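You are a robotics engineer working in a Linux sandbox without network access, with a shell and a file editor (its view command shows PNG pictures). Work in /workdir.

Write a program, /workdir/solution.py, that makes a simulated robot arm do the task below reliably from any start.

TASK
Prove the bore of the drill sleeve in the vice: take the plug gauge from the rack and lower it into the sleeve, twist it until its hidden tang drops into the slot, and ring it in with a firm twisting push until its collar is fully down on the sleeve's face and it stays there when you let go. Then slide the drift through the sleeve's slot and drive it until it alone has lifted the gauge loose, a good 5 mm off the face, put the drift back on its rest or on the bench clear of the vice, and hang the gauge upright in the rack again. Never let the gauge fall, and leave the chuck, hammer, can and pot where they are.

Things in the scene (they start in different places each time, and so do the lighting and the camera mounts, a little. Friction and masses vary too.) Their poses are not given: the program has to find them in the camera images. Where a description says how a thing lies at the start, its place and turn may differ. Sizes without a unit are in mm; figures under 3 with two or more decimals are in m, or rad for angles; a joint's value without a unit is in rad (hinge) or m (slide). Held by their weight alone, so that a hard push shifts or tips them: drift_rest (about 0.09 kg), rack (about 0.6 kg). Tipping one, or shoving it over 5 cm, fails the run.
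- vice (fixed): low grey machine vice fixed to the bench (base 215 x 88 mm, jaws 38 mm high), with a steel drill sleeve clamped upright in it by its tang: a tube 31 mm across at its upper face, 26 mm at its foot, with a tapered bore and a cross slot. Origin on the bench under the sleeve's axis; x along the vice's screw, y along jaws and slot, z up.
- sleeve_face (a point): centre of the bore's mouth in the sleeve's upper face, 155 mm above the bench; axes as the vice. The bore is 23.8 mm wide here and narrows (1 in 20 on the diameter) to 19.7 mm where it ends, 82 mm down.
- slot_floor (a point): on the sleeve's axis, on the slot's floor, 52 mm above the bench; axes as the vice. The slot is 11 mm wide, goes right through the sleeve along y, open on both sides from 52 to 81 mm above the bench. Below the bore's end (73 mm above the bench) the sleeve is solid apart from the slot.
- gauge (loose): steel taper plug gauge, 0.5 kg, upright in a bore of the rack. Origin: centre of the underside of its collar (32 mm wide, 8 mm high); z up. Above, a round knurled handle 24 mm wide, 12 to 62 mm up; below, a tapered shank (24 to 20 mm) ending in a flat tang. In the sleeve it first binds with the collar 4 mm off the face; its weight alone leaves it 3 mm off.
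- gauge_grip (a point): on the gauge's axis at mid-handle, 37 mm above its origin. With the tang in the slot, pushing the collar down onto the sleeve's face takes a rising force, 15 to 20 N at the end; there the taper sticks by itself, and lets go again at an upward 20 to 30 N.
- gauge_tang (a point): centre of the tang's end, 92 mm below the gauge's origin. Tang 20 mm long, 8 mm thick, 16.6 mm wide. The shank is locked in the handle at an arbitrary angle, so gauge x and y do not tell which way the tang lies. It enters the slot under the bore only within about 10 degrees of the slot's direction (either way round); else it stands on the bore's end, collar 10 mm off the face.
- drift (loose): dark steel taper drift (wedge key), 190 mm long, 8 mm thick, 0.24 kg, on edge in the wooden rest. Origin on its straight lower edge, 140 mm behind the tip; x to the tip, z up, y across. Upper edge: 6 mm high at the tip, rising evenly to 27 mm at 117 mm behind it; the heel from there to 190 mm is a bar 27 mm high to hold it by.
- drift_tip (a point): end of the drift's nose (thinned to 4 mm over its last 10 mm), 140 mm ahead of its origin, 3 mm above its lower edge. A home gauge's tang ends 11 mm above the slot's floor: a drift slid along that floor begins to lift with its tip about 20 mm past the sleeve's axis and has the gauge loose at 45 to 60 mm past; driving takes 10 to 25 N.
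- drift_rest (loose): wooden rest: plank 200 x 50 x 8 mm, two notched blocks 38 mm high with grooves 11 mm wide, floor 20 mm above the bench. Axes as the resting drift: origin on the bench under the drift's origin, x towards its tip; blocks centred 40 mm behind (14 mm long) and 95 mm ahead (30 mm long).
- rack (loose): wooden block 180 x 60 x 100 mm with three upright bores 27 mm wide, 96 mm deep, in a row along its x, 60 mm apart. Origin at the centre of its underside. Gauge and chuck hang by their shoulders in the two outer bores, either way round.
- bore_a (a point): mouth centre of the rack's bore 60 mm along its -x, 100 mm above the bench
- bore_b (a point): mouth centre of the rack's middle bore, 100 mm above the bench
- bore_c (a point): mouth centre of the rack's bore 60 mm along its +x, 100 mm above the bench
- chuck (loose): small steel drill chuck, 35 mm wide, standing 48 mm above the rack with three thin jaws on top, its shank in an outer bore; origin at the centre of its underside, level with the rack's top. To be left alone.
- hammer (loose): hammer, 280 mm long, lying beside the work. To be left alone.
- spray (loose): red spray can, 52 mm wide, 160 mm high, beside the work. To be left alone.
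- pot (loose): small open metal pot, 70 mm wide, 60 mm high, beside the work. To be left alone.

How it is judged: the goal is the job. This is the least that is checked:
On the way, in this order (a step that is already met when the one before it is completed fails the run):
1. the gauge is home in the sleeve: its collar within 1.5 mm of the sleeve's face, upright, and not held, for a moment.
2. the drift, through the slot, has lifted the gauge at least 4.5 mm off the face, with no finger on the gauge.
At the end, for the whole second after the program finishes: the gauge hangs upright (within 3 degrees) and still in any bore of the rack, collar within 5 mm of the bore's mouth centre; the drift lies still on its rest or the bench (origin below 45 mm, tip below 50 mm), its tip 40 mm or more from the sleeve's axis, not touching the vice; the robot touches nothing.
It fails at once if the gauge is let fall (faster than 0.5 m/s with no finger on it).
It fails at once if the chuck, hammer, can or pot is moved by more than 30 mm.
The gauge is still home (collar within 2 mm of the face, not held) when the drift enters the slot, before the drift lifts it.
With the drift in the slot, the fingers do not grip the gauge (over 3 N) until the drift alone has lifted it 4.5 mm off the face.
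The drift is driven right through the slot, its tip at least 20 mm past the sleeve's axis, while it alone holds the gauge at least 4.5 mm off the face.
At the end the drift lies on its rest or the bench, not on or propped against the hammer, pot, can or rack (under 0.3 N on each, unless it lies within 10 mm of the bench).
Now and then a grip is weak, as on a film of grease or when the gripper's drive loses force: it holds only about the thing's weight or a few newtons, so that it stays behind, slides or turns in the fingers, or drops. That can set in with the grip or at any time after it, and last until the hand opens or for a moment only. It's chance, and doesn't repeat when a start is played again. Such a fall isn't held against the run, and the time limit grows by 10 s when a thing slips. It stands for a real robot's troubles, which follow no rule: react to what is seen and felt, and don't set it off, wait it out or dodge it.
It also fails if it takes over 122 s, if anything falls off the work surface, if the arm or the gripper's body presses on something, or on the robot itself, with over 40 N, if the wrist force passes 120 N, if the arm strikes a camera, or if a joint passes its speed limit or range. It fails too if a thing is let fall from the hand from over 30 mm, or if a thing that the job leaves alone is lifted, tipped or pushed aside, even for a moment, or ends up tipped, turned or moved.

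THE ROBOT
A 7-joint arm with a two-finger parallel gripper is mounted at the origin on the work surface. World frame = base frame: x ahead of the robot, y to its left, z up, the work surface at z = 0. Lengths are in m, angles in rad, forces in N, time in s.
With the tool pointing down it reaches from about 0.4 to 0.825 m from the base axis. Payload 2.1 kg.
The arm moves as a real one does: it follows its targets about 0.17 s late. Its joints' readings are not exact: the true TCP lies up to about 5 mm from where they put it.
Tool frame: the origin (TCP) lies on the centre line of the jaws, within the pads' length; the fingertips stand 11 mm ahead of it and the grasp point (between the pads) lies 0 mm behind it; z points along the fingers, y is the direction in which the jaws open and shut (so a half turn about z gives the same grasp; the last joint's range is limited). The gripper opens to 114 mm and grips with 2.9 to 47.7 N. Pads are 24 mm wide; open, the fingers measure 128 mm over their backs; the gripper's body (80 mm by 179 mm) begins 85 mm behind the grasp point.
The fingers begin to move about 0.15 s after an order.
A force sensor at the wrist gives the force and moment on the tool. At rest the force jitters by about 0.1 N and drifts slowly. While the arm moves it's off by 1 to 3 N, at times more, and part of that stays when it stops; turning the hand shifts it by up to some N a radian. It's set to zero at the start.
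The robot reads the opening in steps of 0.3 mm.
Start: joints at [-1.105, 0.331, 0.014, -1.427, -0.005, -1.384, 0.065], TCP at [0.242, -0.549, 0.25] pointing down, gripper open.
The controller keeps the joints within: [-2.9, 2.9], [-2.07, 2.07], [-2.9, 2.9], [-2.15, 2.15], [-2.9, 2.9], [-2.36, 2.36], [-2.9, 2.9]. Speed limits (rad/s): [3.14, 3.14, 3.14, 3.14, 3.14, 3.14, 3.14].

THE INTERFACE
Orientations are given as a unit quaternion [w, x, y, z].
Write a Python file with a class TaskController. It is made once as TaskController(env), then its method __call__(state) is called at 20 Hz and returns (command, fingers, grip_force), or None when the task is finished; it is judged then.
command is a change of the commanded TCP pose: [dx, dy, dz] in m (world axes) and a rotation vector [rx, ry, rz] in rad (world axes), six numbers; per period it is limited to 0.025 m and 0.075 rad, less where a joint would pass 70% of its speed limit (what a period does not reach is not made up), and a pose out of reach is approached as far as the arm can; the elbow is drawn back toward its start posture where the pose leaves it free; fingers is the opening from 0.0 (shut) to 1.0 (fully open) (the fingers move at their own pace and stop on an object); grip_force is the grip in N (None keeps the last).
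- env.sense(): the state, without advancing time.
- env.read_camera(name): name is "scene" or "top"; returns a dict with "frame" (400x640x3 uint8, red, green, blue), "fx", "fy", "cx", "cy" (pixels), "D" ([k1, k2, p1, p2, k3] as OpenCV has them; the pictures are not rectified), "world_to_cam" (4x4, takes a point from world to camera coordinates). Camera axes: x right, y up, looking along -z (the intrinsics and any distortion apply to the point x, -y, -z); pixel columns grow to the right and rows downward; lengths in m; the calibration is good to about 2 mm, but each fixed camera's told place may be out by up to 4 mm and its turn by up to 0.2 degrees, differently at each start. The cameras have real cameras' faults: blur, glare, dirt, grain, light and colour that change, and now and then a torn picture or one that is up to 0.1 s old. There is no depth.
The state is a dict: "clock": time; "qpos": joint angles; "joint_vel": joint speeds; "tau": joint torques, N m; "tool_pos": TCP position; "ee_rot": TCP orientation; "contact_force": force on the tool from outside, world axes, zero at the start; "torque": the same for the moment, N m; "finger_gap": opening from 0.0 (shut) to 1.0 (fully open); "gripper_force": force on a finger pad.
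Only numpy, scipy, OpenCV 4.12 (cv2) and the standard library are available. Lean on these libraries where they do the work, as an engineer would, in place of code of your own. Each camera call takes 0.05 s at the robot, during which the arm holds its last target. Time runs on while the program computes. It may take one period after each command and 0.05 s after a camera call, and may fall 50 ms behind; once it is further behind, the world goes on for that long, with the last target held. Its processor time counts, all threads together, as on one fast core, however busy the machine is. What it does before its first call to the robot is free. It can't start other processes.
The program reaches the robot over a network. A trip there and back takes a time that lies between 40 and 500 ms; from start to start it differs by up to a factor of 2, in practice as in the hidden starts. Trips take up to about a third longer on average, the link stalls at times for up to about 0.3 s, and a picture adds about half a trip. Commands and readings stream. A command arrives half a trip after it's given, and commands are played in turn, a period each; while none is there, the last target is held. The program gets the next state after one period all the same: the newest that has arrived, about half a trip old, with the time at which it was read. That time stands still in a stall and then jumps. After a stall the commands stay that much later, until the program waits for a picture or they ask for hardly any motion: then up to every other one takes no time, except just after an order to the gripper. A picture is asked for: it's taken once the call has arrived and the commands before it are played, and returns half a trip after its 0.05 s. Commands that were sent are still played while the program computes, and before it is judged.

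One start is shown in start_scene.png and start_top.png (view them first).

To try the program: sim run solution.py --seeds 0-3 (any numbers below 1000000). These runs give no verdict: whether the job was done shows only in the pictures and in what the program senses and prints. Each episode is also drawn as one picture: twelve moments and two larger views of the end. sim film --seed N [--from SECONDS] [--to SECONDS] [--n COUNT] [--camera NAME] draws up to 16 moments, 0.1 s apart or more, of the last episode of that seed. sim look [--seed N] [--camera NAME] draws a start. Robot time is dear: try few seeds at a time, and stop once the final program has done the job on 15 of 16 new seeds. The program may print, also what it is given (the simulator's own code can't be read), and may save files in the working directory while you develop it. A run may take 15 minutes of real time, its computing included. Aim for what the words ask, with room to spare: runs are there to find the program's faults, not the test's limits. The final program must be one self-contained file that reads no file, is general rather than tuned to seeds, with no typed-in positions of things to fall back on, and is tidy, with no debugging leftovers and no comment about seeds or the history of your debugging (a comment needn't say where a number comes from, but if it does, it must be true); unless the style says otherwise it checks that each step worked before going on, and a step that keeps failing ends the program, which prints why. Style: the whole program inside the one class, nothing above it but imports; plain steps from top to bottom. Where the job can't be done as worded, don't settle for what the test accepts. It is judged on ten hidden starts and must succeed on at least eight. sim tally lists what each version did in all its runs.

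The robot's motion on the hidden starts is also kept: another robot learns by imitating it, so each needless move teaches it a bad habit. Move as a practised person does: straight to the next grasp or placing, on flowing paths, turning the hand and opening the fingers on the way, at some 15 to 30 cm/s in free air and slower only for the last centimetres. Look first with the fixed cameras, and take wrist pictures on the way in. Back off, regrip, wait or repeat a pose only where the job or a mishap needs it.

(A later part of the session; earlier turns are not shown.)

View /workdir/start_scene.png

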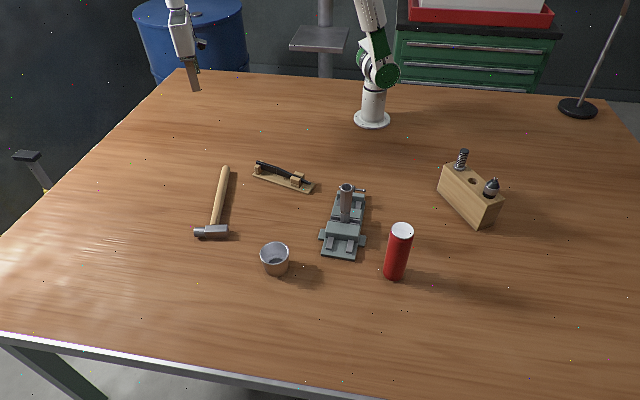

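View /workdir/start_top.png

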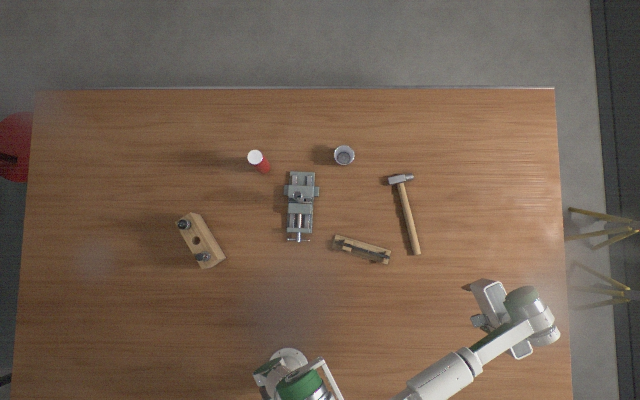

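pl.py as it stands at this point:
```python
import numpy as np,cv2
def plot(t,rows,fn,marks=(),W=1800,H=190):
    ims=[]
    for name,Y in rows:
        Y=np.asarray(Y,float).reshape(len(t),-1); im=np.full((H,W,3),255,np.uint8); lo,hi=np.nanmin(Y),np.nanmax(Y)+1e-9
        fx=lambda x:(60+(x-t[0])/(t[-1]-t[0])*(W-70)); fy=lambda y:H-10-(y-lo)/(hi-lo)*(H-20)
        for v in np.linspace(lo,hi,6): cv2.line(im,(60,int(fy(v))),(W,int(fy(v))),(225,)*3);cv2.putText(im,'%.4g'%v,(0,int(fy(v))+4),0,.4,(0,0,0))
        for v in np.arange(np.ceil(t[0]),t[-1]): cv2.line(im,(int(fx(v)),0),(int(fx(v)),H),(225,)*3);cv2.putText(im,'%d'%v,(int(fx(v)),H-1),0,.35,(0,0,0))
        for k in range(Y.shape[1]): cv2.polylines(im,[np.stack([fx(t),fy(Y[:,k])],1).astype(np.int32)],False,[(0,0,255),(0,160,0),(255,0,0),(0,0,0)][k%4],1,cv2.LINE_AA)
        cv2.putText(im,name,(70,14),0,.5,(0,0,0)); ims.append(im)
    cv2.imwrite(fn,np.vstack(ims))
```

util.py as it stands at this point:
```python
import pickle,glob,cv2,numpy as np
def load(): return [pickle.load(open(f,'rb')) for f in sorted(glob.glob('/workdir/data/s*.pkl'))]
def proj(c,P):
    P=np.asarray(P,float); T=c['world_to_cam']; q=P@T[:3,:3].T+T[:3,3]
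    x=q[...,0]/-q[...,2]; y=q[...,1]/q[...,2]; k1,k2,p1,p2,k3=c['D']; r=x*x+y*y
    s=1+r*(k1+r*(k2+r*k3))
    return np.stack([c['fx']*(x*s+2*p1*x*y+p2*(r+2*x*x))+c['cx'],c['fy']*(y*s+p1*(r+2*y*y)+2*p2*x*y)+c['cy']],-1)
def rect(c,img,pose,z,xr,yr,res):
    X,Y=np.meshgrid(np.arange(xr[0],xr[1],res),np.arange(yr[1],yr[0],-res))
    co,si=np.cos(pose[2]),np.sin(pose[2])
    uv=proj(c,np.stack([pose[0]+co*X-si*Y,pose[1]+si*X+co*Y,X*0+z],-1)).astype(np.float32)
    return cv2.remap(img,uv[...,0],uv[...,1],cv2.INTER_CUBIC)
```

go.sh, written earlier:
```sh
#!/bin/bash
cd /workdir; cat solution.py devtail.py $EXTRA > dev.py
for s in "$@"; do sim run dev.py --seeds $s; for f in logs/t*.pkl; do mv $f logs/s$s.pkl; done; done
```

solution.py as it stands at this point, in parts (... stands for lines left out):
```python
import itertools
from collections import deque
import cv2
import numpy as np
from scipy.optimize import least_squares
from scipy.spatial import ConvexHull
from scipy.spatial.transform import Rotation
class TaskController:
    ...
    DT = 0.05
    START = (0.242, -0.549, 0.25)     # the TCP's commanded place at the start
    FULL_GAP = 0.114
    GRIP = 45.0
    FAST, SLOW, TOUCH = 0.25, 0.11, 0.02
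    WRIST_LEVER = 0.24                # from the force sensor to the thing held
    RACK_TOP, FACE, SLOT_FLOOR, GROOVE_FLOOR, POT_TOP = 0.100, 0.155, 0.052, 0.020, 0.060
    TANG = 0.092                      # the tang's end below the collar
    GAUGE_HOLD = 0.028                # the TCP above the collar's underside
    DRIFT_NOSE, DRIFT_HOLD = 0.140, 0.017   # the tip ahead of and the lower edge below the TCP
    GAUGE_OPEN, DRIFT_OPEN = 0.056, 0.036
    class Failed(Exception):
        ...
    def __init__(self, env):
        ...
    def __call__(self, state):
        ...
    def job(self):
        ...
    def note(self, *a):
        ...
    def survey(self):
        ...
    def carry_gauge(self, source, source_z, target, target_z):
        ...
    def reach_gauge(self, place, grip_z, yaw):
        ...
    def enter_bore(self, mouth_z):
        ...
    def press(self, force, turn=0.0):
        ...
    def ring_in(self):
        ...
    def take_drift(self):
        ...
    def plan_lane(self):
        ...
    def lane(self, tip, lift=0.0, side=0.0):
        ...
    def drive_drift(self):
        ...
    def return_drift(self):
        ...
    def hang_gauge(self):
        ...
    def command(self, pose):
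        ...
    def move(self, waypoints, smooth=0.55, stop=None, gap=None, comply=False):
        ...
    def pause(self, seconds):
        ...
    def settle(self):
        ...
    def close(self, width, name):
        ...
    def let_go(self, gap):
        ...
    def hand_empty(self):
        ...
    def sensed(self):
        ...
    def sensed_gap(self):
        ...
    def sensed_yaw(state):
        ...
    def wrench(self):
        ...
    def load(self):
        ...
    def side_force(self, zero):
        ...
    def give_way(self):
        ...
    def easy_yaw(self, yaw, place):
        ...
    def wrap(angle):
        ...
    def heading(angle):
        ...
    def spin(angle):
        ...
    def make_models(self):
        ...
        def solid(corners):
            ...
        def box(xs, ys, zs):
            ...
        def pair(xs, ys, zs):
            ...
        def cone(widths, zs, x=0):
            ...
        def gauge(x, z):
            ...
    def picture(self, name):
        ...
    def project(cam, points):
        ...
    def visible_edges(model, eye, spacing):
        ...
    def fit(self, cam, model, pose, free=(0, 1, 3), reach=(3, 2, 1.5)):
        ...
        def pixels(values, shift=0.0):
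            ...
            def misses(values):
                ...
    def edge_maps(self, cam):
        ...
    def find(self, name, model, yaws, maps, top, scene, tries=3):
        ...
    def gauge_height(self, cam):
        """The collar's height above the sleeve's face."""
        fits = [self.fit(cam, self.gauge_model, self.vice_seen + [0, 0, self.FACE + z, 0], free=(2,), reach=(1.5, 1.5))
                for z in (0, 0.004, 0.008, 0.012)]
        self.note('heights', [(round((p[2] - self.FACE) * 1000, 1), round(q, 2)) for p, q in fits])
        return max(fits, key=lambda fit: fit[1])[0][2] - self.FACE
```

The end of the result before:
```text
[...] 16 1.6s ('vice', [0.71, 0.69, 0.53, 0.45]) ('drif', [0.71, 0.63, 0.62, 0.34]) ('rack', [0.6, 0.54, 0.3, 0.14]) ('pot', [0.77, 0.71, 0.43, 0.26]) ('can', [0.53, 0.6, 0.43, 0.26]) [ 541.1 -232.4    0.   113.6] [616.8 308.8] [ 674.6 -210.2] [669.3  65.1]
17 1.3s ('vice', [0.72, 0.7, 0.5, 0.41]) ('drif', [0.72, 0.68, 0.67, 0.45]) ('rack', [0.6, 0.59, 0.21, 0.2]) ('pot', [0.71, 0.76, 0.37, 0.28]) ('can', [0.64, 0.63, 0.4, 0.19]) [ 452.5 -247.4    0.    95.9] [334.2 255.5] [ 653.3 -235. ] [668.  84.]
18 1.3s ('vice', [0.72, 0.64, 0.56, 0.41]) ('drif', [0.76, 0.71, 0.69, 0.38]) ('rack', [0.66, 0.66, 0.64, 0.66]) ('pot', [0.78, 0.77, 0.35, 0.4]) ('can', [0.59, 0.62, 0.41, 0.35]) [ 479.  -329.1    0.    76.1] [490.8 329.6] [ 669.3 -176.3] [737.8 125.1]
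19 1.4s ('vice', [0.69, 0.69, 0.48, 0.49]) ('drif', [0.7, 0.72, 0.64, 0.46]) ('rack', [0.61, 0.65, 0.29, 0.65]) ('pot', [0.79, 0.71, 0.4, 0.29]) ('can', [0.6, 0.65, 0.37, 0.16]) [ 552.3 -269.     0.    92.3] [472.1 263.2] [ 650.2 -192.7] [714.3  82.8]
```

```bash
cd /workdir; ./go.sh 7 1
cat > show.py <<'E'
from pl import *;import pickle,sys
from scipy.spatial.transform import Rotation as Ro
L,N,P=pickle.load(open('logs/s%s.pkl'%sys.argv[1],'rb'))
if len(sys.argv)>2: L=[l for l in L if float(sys.argv[2])<=l[0]['clock']<=float(sys.argv[3])]
g=lambda k:np.array([l[0][k] for l in L]);t=g('clock');c=np.array([l[1] for l in L])
v=np.linalg.norm(np.gradient(g('tool_pos'),axis=0),axis=1)*20
plot(t,[('z',np.c_[g('tool_pos')[:,2],c[:,2]]),('err',((g('tool_pos')-c[:,:3])*1e3).clip(-12,12)),('F',g('contact_force')),('M',g('torque')),('gap,gf',np.c_[(g('finger_gap')*114).clip(0,60),g('gripper_force')]),('yaw',np.c_[np.unwrap(Ro.from_quat(g('ee_rot'),scalar_first=True).as_euler('xyz')[:,2]),c[:,3]]),('speed',v.clip(0,.4))],'/tmp/a.png')
E
python3 show.py 7
```

View /tmp/a.png

```text
seed 7: ran (51.78 s, 1.06 s of it while the program computed)
  peaks (forces smoothed over 0.04 s; joint_speed as a share of its limit): {'wrist_N': 35.74, 'joint_speed': 0.88}
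  printed:
    7.3 closed 0.0232 44.8922
    7.5 gripped [ 1.058   0.8483 -1.3949  0.0951 -0.3044  0.0063] [ 0.001  -0.0014 -0.0008]
    11.0 hover [-0.0558  0.6436 -5.0704  0.0554  0.0154  0.0094] [0.5684 0.0435 0.2955] [ 0.5693  0.042   0.295  -1.5978  0.    ]
    11.0 hoverpic [0.5684 0.0435 0.2955] [ 0.5693  0.042   0.295  -1.5978  0.    ] 0.128
    16.2 stand [0.5721 0.0405 0.182 ] [ 0.9451 -1.694   7.4732 -0.4322 -0.4831 -0.0081]
    17.0 caught [0.5723 0.0402 0.1817] 0.7425
    18.2 home [0.574  0.0379 0.1813] [-5.7918 -0.043  36.5988  0.0431  1.0235 -0.057 ]
    18.2 offset [ 0.0027 -0.0008]
    24.5 closed 0.0079 44.996
    24.5 driftgrip [-0.2064  0.0052 -0.1333 -0.0036  0.0049 -0.005 ] [-0.0012  0.0003 -0.0011]
    24.5 heights [(np.float64(-1.7), np.float64(0.67)), (np.float64(4.3), np.float64(0.52)), (np.float64(6.0), np.float64(0.52)), (np.float64(13.4), np.float64(0.44))]
    24.5 height -0.0017
    24.5 lane 1.378 0.0
    27.4 entry [ 0.0837  0.146  -2.8005 -0.0519  0.0099  0.0045]
    31.1 driven 0.0647 4.1859
    31.1 heights [(np.float64(1.3), np.float64(0.56)), (np.float64(5.8), np.float64(0.63)), (np.float64(7.2), np.float64(0.67)), (np.float64(8.5), np.float64(0.61))]
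    31.1 height 0.0072
    35.8 driftdown False [-0.0002 -0.0001  0.0013] [-0.3846  0.2983  0.2535  0.0079  0.0234  0.0084]
    39.9 closed 0.0232 44.9653
    40.0 gripped [ 1.402  -0.1501  0.3384  0.013  -0.539  -0.0015] [ 0.0001 -0.0003 -0.0011]
    43.6 hover [-0.4095 -0.0802 -5.4104  0.0068  0.0037 -0.001 ] [0.4953 0.2987 0.2413] [0.4951 0.2996 0.24   1.5438 0.    ]
    48.0 hung [0.494  0.2999 0.1301] [-1.9921  0.432   3.2424  0.1547  0.4521 -0.011 ]
    Done: the gauge was rung in, drifted out and hung up again.
seed 7 drawn, picture: /workdir/pics/film_22_7.png
1 run
seed 1: ran (50.88 s, 0.92 s of it while the program computed)
  peaks (forces smoothed over 0.04 s; joint_speed as a share of its limit): {'wrist_N': 36.62, 'joint_speed': 0.59}
  printed:
    7.2 closed 0.0232 44.9097
    7.3 gripped [-0.4596  0.3335 -0.6321  0.123   0.0178  0.0082] [-0.0009  0.0015 -0.001 ]
    10.8 hover [ 0.0278 -0.0538 -4.3903  0.0041 -0.0196  0.006 ] [ 0.6682 -0.0348  0.2953] [ 0.6675 -0.0361  0.295  -1.6027  0.    ]
    10.8 hoverpic [ 0.6682 -0.0348  0.2953] [ 0.6675 -0.0361  0.295  -1.6027  0.    ] 0.128
    15.3 stand [ 0.6676 -0.0361  0.192 ] [-0.0977 -0.1171  6.1588  0.0479 -0.0097 -0.0077]
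    17.1 caught [ 0.6634 -0.0398  0.1819] 1.8425
    18.4 home [ 0.6678 -0.0404  0.1814] [-5.2042  3.5789 39.1319  0.63    1.5192  0.1531]
    18.4 offset [ 0.0002 -0.0043]
    23.5 closed 0.0079 44.9976
    23.5 driftgrip [-0.0174  0.1952  0.0265 -0.0053  0.0054  0.0061] [-0.0015  0.0005 -0.0014]
    23.5 heights [(np.float64(-1.2), np.float64(0.62)), (np.float64(5.7), np.float64(0.58)), (np.float64(5.9), np.float64(0.58)), (np.float64(12.3), np.float64(0.41))]
    23.5 height -0.0012
    23.5 lane 1.8858 0.1313
    26.9 entry [-1.3151 -0.0678 -2.7238  0.086   0.0507 -0.0147]
    30.1 driven 0.0502 3.5351
    30.1 heights [(np.float64(0.7), np.float64(0.44)), (np.float64(6.0), np.float64(0.58)), (np.float64(7.1), np.float64(0.59)), (np.float64(13.7), np.float64(0.49))]
    30.1 height 0.0071
    35.3 driftdown False [-0.0002 -0.0001  0.0019] [-0.1937  0.2101 -0.1661  0.0156  0.0058  0.0048]
    39.5 closed 0.0232 44.9704
    39.6 gripped [ 0.4232  0.0008  0.1135 -0.016  -0.2814  0.0027] [ 0.     -0.0002 -0.0006]
    43.2 hover [-0.1562 -0.0563 -4.8894  0.0014 -0.0113  0.0035] [0.6099 0.2021 0.2413] [0.61   0.2028 0.24   1.5389 0.    ]
    47.3 hung [0.6098 0.2027 0.1303] [-0.298  -0.0684  3.438   0.0248  0.0328  0.0099]
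    Done: the gauge was rung in, drifted out and hung up again.
seed 1 drawn, picture: /workdir/pics/film_23_1.png
1 run
```

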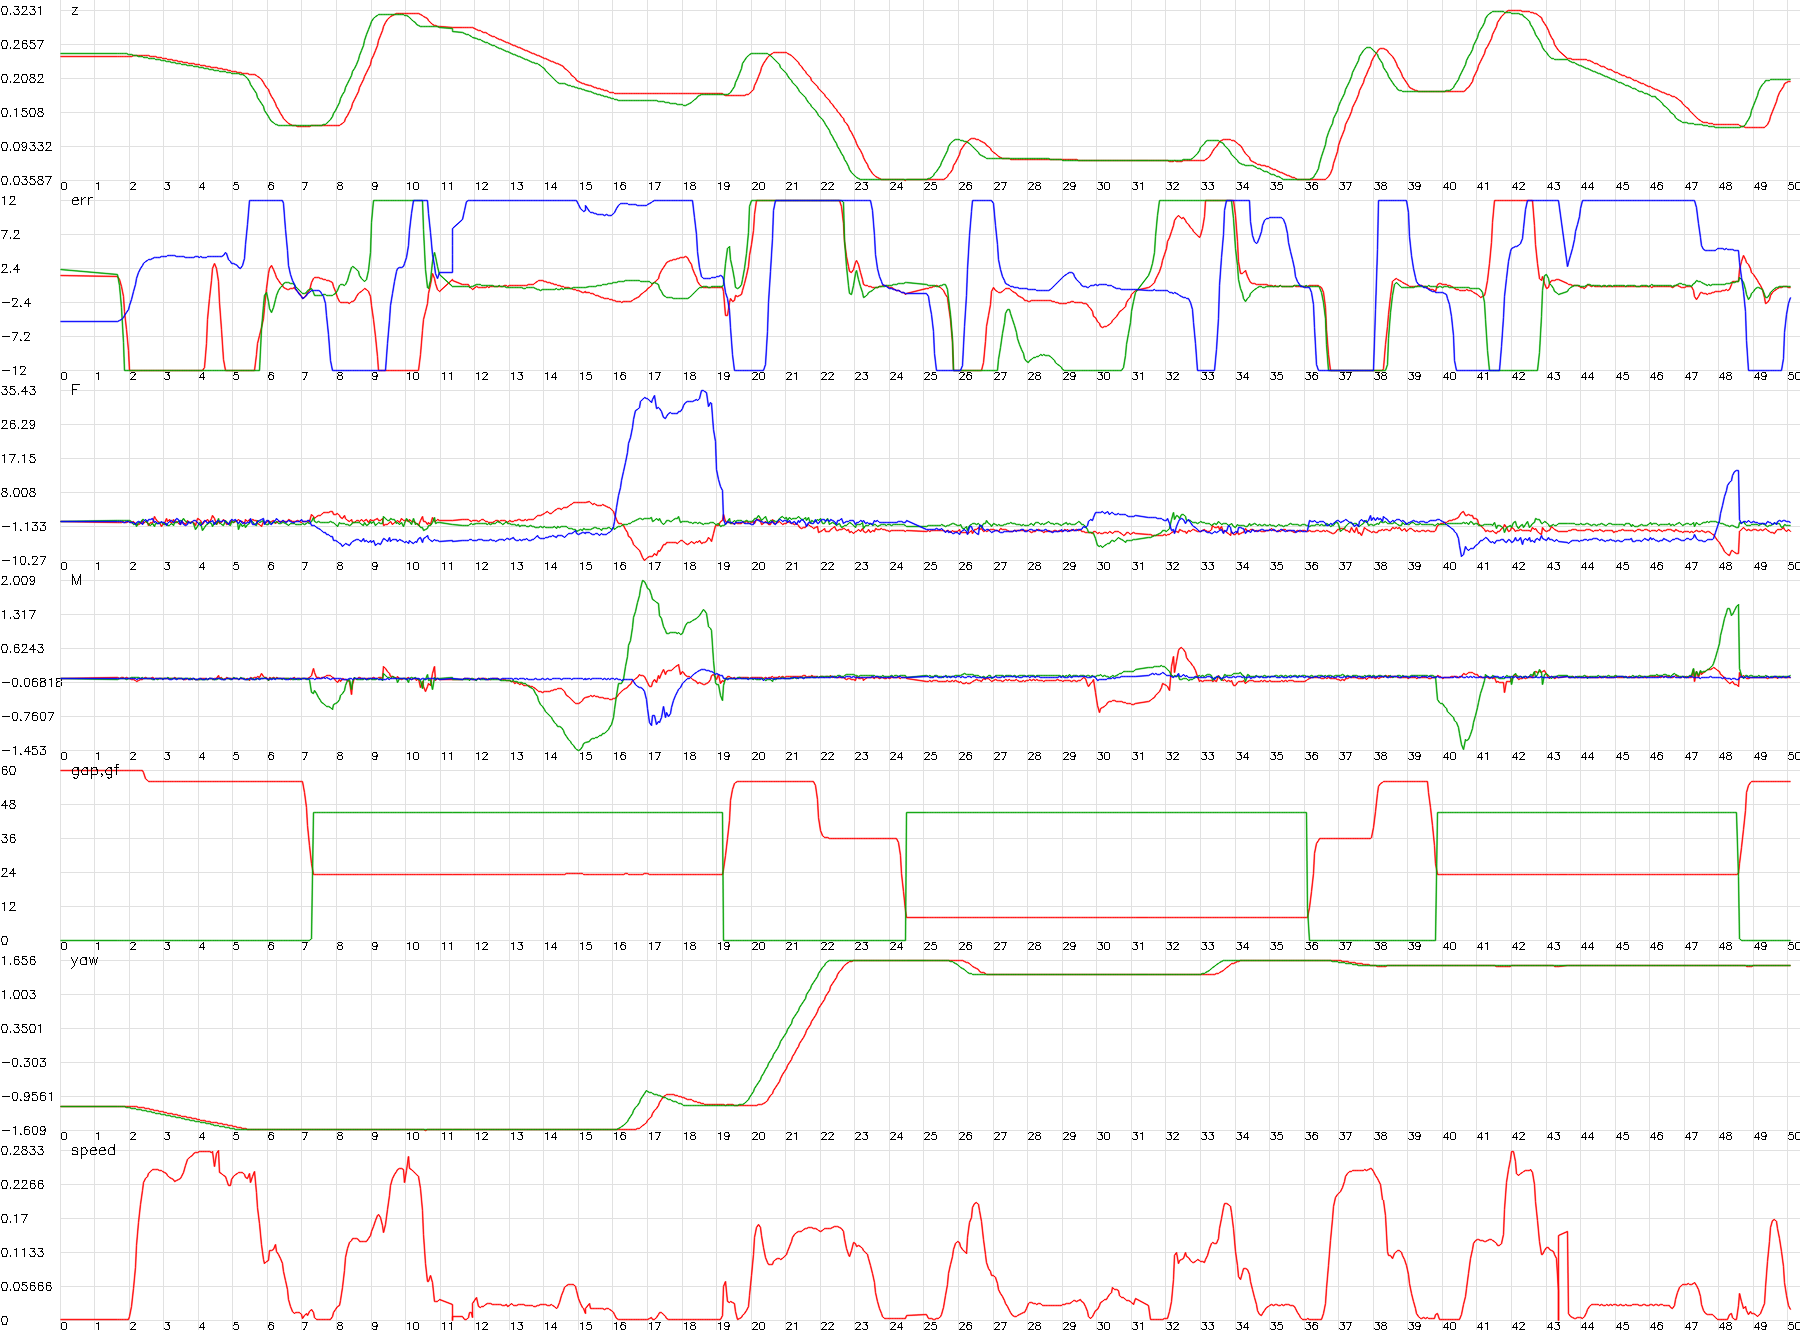

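View /workdir/pics/film_23_1.png

```bash
cd /workdir; cat > crops.py <<'E'
from util import *; import sys
rows=[]
for s in sys.argv[1:]:
    L,N,P=pickle.load(open('logs/s%s.pkl'%s,'rb')); sv=[a for i,a in N if a[0]=='survey'][0]; v,rest,rack=sv[1][1],sv[2][1],sv[3][1]
    sc=[p[2] for p in P if p[1]=='scene']; r=[]
    def crop(c,X,w=24,h=36):
        u,vv=proj(c,X).astype(int); return cv2.resize(c['frame'][vv-h:vv+h,u-w:u+w,::-1],None,fx=5,fy=5,interpolation=cv2.INTER_CUBIC)
    r=[crop(sc[1],v[:3]+[0,0,.22]),crop(sc[2],v[:3]+[0,0,.16]),crop(sc[3],v[:3]+[0,0,.13],36),crop(sc[2],rest[:3]+[0,.045,.03],48),crop(sc[-1],rest[:3]+[0,.045,.03],48)]
    rows.append(np.hstack(r))
cv2.imwrite('/tmp/b.png',np.vstack(rows))
E
python3 crops.py 7 1
```

View /tmp/b.png

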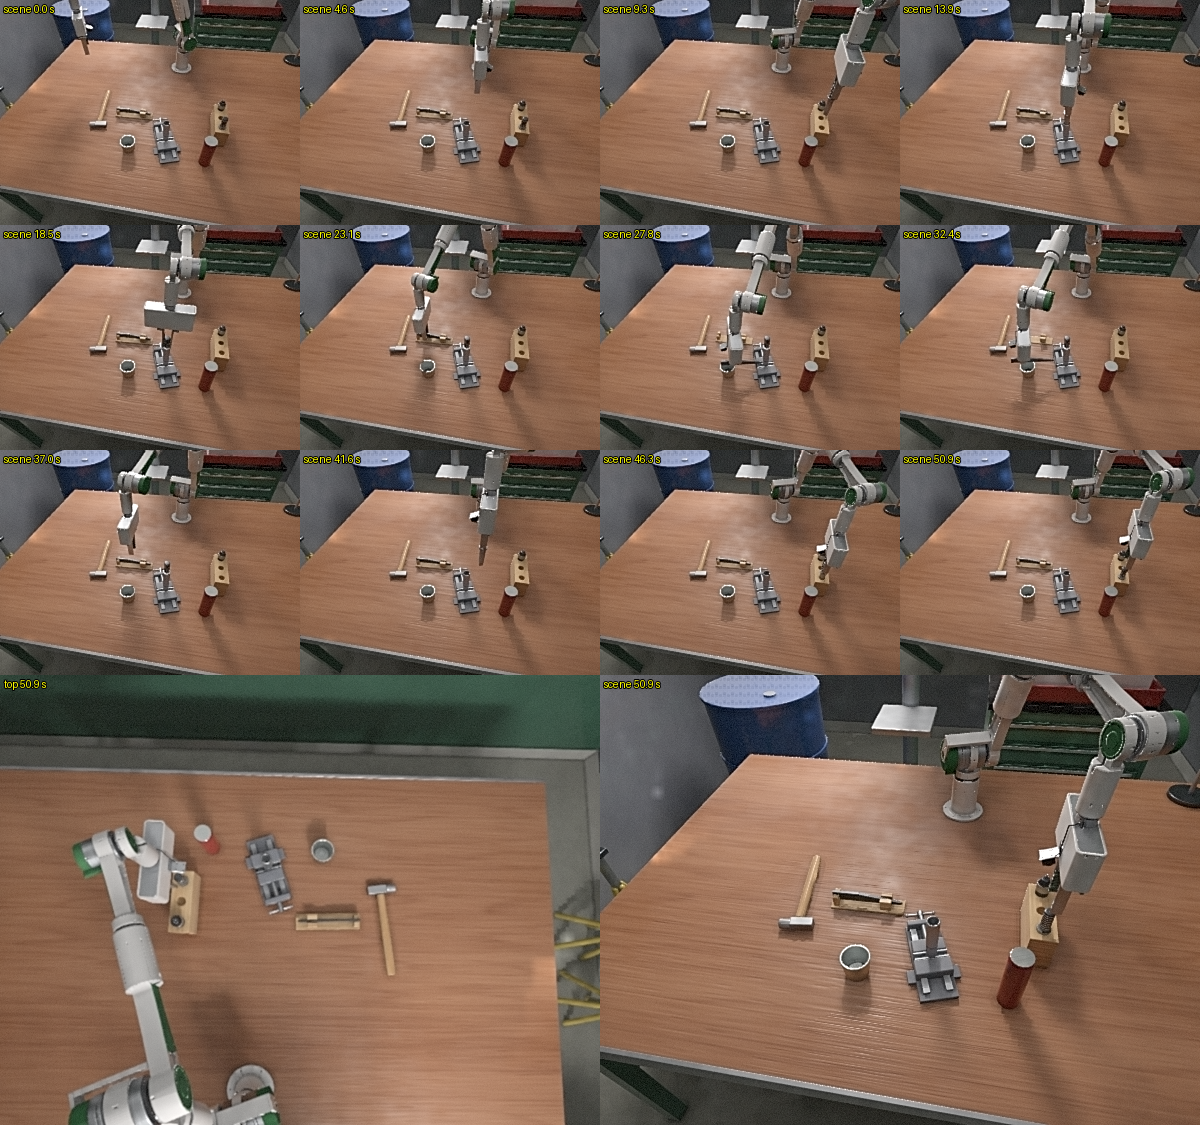

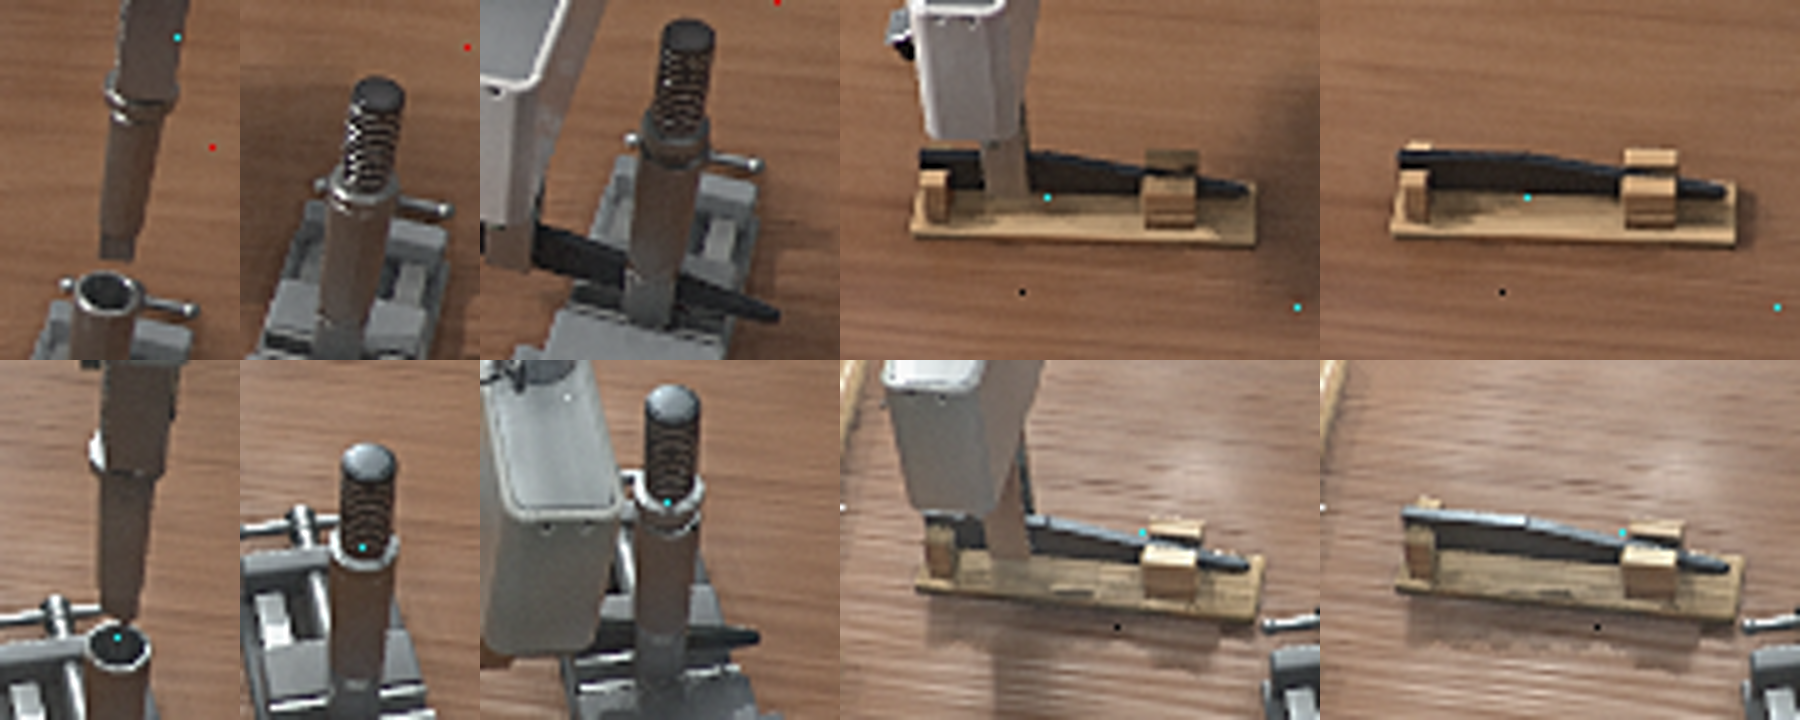

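```bash
cd /workdir; sed -i "s/\[(round((p\[2\] - self.FACE) \* 1000, 1), round(q, 2)) for p, q in fits\]/np.array([((p[2] - self.FACE) * 1000, q) for p, q in fits]).round(2).ravel()/" solution.py; ./go.sh 17 16 4 8 9 11 | grep -v -e '1 run' -e printed -e closed -e hoverpic
```

```text
seed 17: ran (55.85 s, 1.95 s of it while the program computed)
  peaks (forces smoothed over 0.04 s; joint_speed as a share of its limit): {'wrist_N': 48.41, 'joint_speed': 0.6}
    8.5 gripped [ 0.1403  0.2308 -0.5379  0.0693 -0.0746  0.0003] [ 0.0013 -0.0015 -0.0006]
    12.7 hover [-0.2713 -0.2723 -4.4699 -0.0157 -0.0158 -0.0058] [ 0.6234 -0.0262  0.2957] [ 0.6228 -0.027   0.295  -1.9126  0.    ]
    14.5 rim -0.0002 [ 0.2847  0.223   5.3937  0.0745  0.039  -0.0017]
    14.6 in 0.44 [ 0.623  -0.0272]
    17.9 stand [ 0.6249 -0.0296  0.1937] [ 2.6311 -2.7881  6.397  -0.8432 -0.6522  0.0137]
    20.8 caught [ 0.6244 -0.0303  0.1834] 2.9425
    22.0 home [ 0.6208 -0.0351  0.1831] [-10.3651  -2.8581  37.8146  -0.3171   1.6408  -0.0622]
    22.0 offset [ 0.0023 -0.003 ]
    27.4 driftgrip [-0.2329 -0.4748  0.3233  0.0008 -0.0294 -0.0053] [-0.0008  0.0001 -0.0008]
    27.4 heights [-1.72  0.64  5.51  0.51  5.98  0.52 12.07  0.37]
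    27.4 height -0.0017
    27.4 lane 1.477 0.1043
    30.6 entry [-0.0059 -0.1663 -2.1163  0.0507 -0.0176 -0.0046]
    34.0 driven 0.0529 4.238
    34.0 heights [0.75 0.57 5.74 0.67 6.14 0.66 8.14 0.55]
    34.0 height 0.0057
    39.0 driftdown False [-0.0004 -0.0004  0.0011] [-0.2282 -0.3981  0.117  -0.0071 -0.0278 -0.0145]
    43.5 gripped [-0.1399 -0.487  -0.1688 -0.0544 -0.2137 -0.0036] [-0.0001 -0.0002 -0.0006]
    47.7 hover [-0.191  -0.4703 -5.1372  0.011  -0.0092  0.0022] [0.336  0.2517 0.241 ] [0.3355 0.2529 0.24   1.229  0.    ]
    52.1 hung [0.3353 0.2527 0.129 ] [-0.3362  0.0393  3.911   0.0181  0.0224 -0.0078]
    Done: the gauge was rung in, drifted out and hung up again.
seed 17 drawn, picture: /workdir/pics/film_24_17.png
seed 16: ran (10.91 s, 1.66 s of it while the program computed)
  peaks (forces smoothed over 0.04 s; joint_speed as a share of its limit): {'wrist_N': 2.02, 'joint_speed': 0.19}
    8.3 gripped [ 0.2314  0.0869 -1.0275  0.0095 -0.1163 -0.0059] [-0.0003 -0.0002 -0.0011]
    9.4 lost
    Stopped at 9.4 s: the gauge slipped out
seed 16 drawn, picture: /workdir/pics/film_25_16.png
seed 4: ran (56.96 s, 1.51 s of it while the program computed)
  peaks (forces smoothed over 0.04 s; joint_speed as a share of its limit): {'wrist_N': 54.06, 'joint_speed': 0.62}
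    8.2 gripped [ 2.1128  0.3501 -0.5908  0.0379 -0.495  -0.0031] [ 0.0013 -0.002  -0.0003]
    11.3 hover [-0.4217  0.3816 -4.7783  0.0527  0.012  -0.0037] [0.4728 0.077  0.2954] [ 0.472   0.0754  0.295  -1.8423  0.    ]
    13.3 rim -0.002 [ 0.3131 -0.0907  4.4953  0.0208  0.0153 -0.0037]
    13.5 in 0.88 [0.4729 0.0759]
    13.6 rim -0.0121 [ 0.5593 -0.1189  4.3441 -0.0666 -0.1234  0.0048]
    14.2 in 3.52 [0.4734 0.0767]
    16.9 stand [0.4768 0.0746 0.1915] [ 2.9143 -2.3627  7.5199 -0.5758 -0.6739  0.0168]
    19.9 caught [0.476  0.072  0.1819] 3.1075
    21.1 home [0.4785 0.0757 0.181 ] [-6.5097 -0.702  51.7975  0.1905  2.1703  0.025 ]
    21.1 offset [ 0.005  -0.0022]
    26.1 driftgrip [ 0.2375  0.1377  0.4786  0.0035 -0.0143  0.0198] [-0.0002 -0.0002 -0.0007]
    26.1 heights [-1.62  0.72  4.21  0.53  5.45  0.53 12.27  0.49]
    26.1 height -0.0016
    26.1 lane 1.2761 0.0
    29.5 entry [-0.0902 -0.6456 -2.0624 -0.0879  0.0183 -0.0006]
    33.3 driven 0.0647 1.9501
    33.3 heights [1.95 0.53 6.8  0.66 7.63 0.68 8.41 0.66]
    33.3 height 0.0076
    39.0 driftdown True [ 0.0026 -0.0005  0.0167] [-6.8709  3.0204 34.9274  1.0821  1.4903  0.1097]
    43.5 gripped [ 2.04    0.4629 -0.4931 -0.0015 -0.5153  0.007 ] [-0.0001 -0.0005 -0.0012]
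    46.6 hover [ 0.1155  0.5058 -4.9352  0.0022 -0.0184 -0.004 ] [0.5605 0.1681 0.2412] [0.5607 0.1683 0.24   1.2993 0.    ]
    48.6 rim -0.0176 [0.1172 0.0242 5.1397 0.1087 0.054  0.0093]
    Stopped at 55.4 s: the gauge does not find the bore's mouth
seed 4 drawn, picture: /workdir/pics/film_26_4.png
seed 8: ran (52.2 s, 1.53 s of it while the program computed)
  peaks (forces smoothed over 0.04 s; joint_speed as a share of its limit): {'wrist_N': 52.69, 'joint_speed': 0.65}
    8.0 gripped [-0.2047 -0.4022 -0.713  -0.0205 -0.0153 -0.0026] [-0.001  -0.0004 -0.0013]
    11.6 hover [ 0.1171 -0.1916 -5.1276  0.017  -0.0103 -0.0013] [0.4743 0.0086 0.2956] [ 0.4727  0.0079  0.295  -1.8606  0.    ]
    16.3 stand [0.4717 0.0078 0.1896] [-4.7772 -0.1658  9.2055  0.0392  1.0974 -0.0005]
    19.5 caught [0.4719 0.0099 0.1806] 3.3275
    20.6 home [0.4707 0.0058 0.1794] [-8.8781  2.0691 52.817   0.5771  3.5216 -0.03  ]
    20.6 offset [-0.0012  0.0007]
    25.6 driftgrip [ 0.079   0.2691  0.4436  0.0069  0.0008 -0.0009] [-0.0004 -0.0001 -0.0011]
    25.6 heights [-3.06  0.66  4.32  0.53  5.27  0.53 12.29  0.43]
    25.6 height -0.0031
    25.6 lane 1.7715 0.0
    28.1 entry [-0.5773  0.6491 -2.2714 -0.0675 -0.0266  0.0062]
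    31.9 driven 0.0649 2.3159
    31.9 heights [1.18 0.53 5.25 0.66 6.52 0.66 7.72 0.63]
    31.9 height 0.0053
    36.5 driftdown False [-0.0003 -0.0002  0.0017] [ 0.0201 -0.0666 -0.0508  0.0144  0.0064  0.0004]
    40.8 gripped [ 1.5907 -0.1165  0.7277 -0.0369 -0.4138  0.0001] [-0.0003 -0.0004 -0.001 ]
    44.4 hover [ 0.3701  0.0927 -4.9172 -0.0161 -0.0065  0.0011] [0.6906 0.1129 0.2417] [0.6908 0.1131 0.24   1.281  0.    ]
    48.5 hung [0.6907 0.1129 0.1317] [-0.3916 -0.2757  3.2669  0.0297  0.0126 -0.0019]
    Done: the gauge was rung in, drifted out and hung up again.
seed 8 drawn, picture: /workdir/pics/film_27_8.png
seed 9: ran (50.43 s, 0.98 s of it while the program computed)
  peaks (forces smoothed over 0.04 s; joint_speed as a share of its limit): {'wrist_N': 39.76, 'joint_speed': 0.64}
    7.9 gripped [-0.0799  0.2113  0.0473  0.025  -0.0263  0.0012] [ 0.0001 -0.0001 -0.0004]
    11.3 hover [ 0.3191  0.3029 -4.7033  0.0802  0.0047  0.0001] [ 0.637  -0.0537  0.2952] [ 0.6366 -0.0553  0.295  -1.4761  0.    ]
    15.9 stand [ 0.6367 -0.0556  0.1923] [ 0.0414  0.1306  7.8878 -0.0416  0.0102 -0.0039]
    17.8 caught [ 0.6334 -0.0591  0.1823] 1.8425
    19.0 home [ 0.6376 -0.0592  0.1818] [-6.6642  2.7275 38.5638  0.5747  1.2812  0.0256]
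    19.0 offset [ 0.0008 -0.0039]
    24.2 driftgrip [-0.1866 -0.0915 -0.3404  0.0027  0.0139  0.0025] [-0.0011  0.0004 -0.0012]
    24.2 heights [-1.77  0.6   6.1   0.5   6.51  0.49 12.94  0.36]
    24.2 height -0.0018
    24.2 lane 1.7653 0.135
    26.9 entry [-0.2454  0.1144 -2.6889  0.0715  0.0151  0.0057]
    30.2 driven 0.0503 3.3539
    30.2 heights [-2.77  0.57  4.62  0.64  4.92  0.64  9.01  0.49]
    30.2 height 0.0046
    34.8 driftdown False [-0.0001  0.0002  0.0012] [ 0.2832  0.0036  0.063  -0.0049  0.0027 -0.0028]
    39.1 gripped [ 0.7243 -0.1159 -0.084   0.0029 -0.2472  0.0102] [-0.     -0.0001 -0.0007]
    42.6 hover [ 0.0487 -0.2256 -4.6404 -0.0039 -0.0107  0.0026] [0.6282 0.1699 0.2412] [0.6283 0.1708 0.24   1.6655 0.    ]
    46.8 hung [0.6281 0.1706 0.1304] [-0.387   0.1023  4.1396  0.0377  0.0319 -0.0023]
    Done: the gauge was rung in, drifted out and hung up again.
seed 9 drawn, picture: /workdir/pics/film_28_9.png
seed 11: ran (52.38 s, 0.98 s of it while the program computed)
  peaks (forces smoothed over 0.04 s; joint_speed as a share of its limit): {'wrist_N': 38.67, 'joint_speed': 0.59}
    7.4 gripped [ 2.2791  0.7459 -1.2537  0.2371 -0.4661  0.0042] [ 0.001  -0.0008 -0.0006]
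    11.2 hover [ 0.2073 -0.2602 -4.6268 -0.0002 -0.0053  0.0076] [ 0.6529 -0.0057  0.2963] [ 0.6524 -0.0066  0.295  -1.1893  0.    ]
    16.1 stand [ 0.656  -0.0064  0.1829] [ 2.1815  0.1928  7.5884 -0.1299 -0.448  -0.0015]
    17.0 caught [ 0.6561 -0.0068  0.1824] 0.8525
    18.2 home [ 0.6593 -0.0084  0.1821] [-6.2495  1.581  39.6957  0.445   1.3863  0.0269]
    18.2 offset [0.0034 0.0001]
    23.6 driftgrip [ 0.3046 -0.0376 -0.1691  0.0162  0.0033 -0.0026] [-0.0004  0.0001 -0.0007]
    23.6 heights [-1.98  0.63  5.13  0.5   5.48  0.51 13.63  0.4 ]
    23.6 height -0.002
    23.6 lane 1.2414 0.0
    26.9 entry [-0.2236  0.3445 -2.5207 -0.0555  0.0269 -0.0048]
    30.7 driven 0.0644 4.3902
    30.7 heights [ 0.75  0.56  3.64  0.62  4.68  0.59 10.47  0.47]
    30.7 height 0.0036
    35.9 driftdown False [-0.0003 -0.0001  0.0014] [ 0.3143 -0.3224 -0.0684  0.0028 -0.013   0.0065]
    40.7 gripped [ 2.9072  0.1968 -2.5575  0.1237 -0.6561  0.0042] [ 0.0002  0.0006 -0.0017]
    44.6 hover [ 0.0468 -0.2317 -4.924   0.004  -0.0129  0.0044] [0.4893 0.3018 0.241 ] [0.4892 0.3025 0.24   1.9522 0.    ]
    48.9 hung [0.4886 0.3024 0.1287] [-2.3555 -0.3065  3.4359 -0.0111  0.5754  0.0019]
    Done: the gauge was rung in, drifted out and hung up again.
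seed 11 drawn, picture: /workdir/pics/film_29_11.png
```

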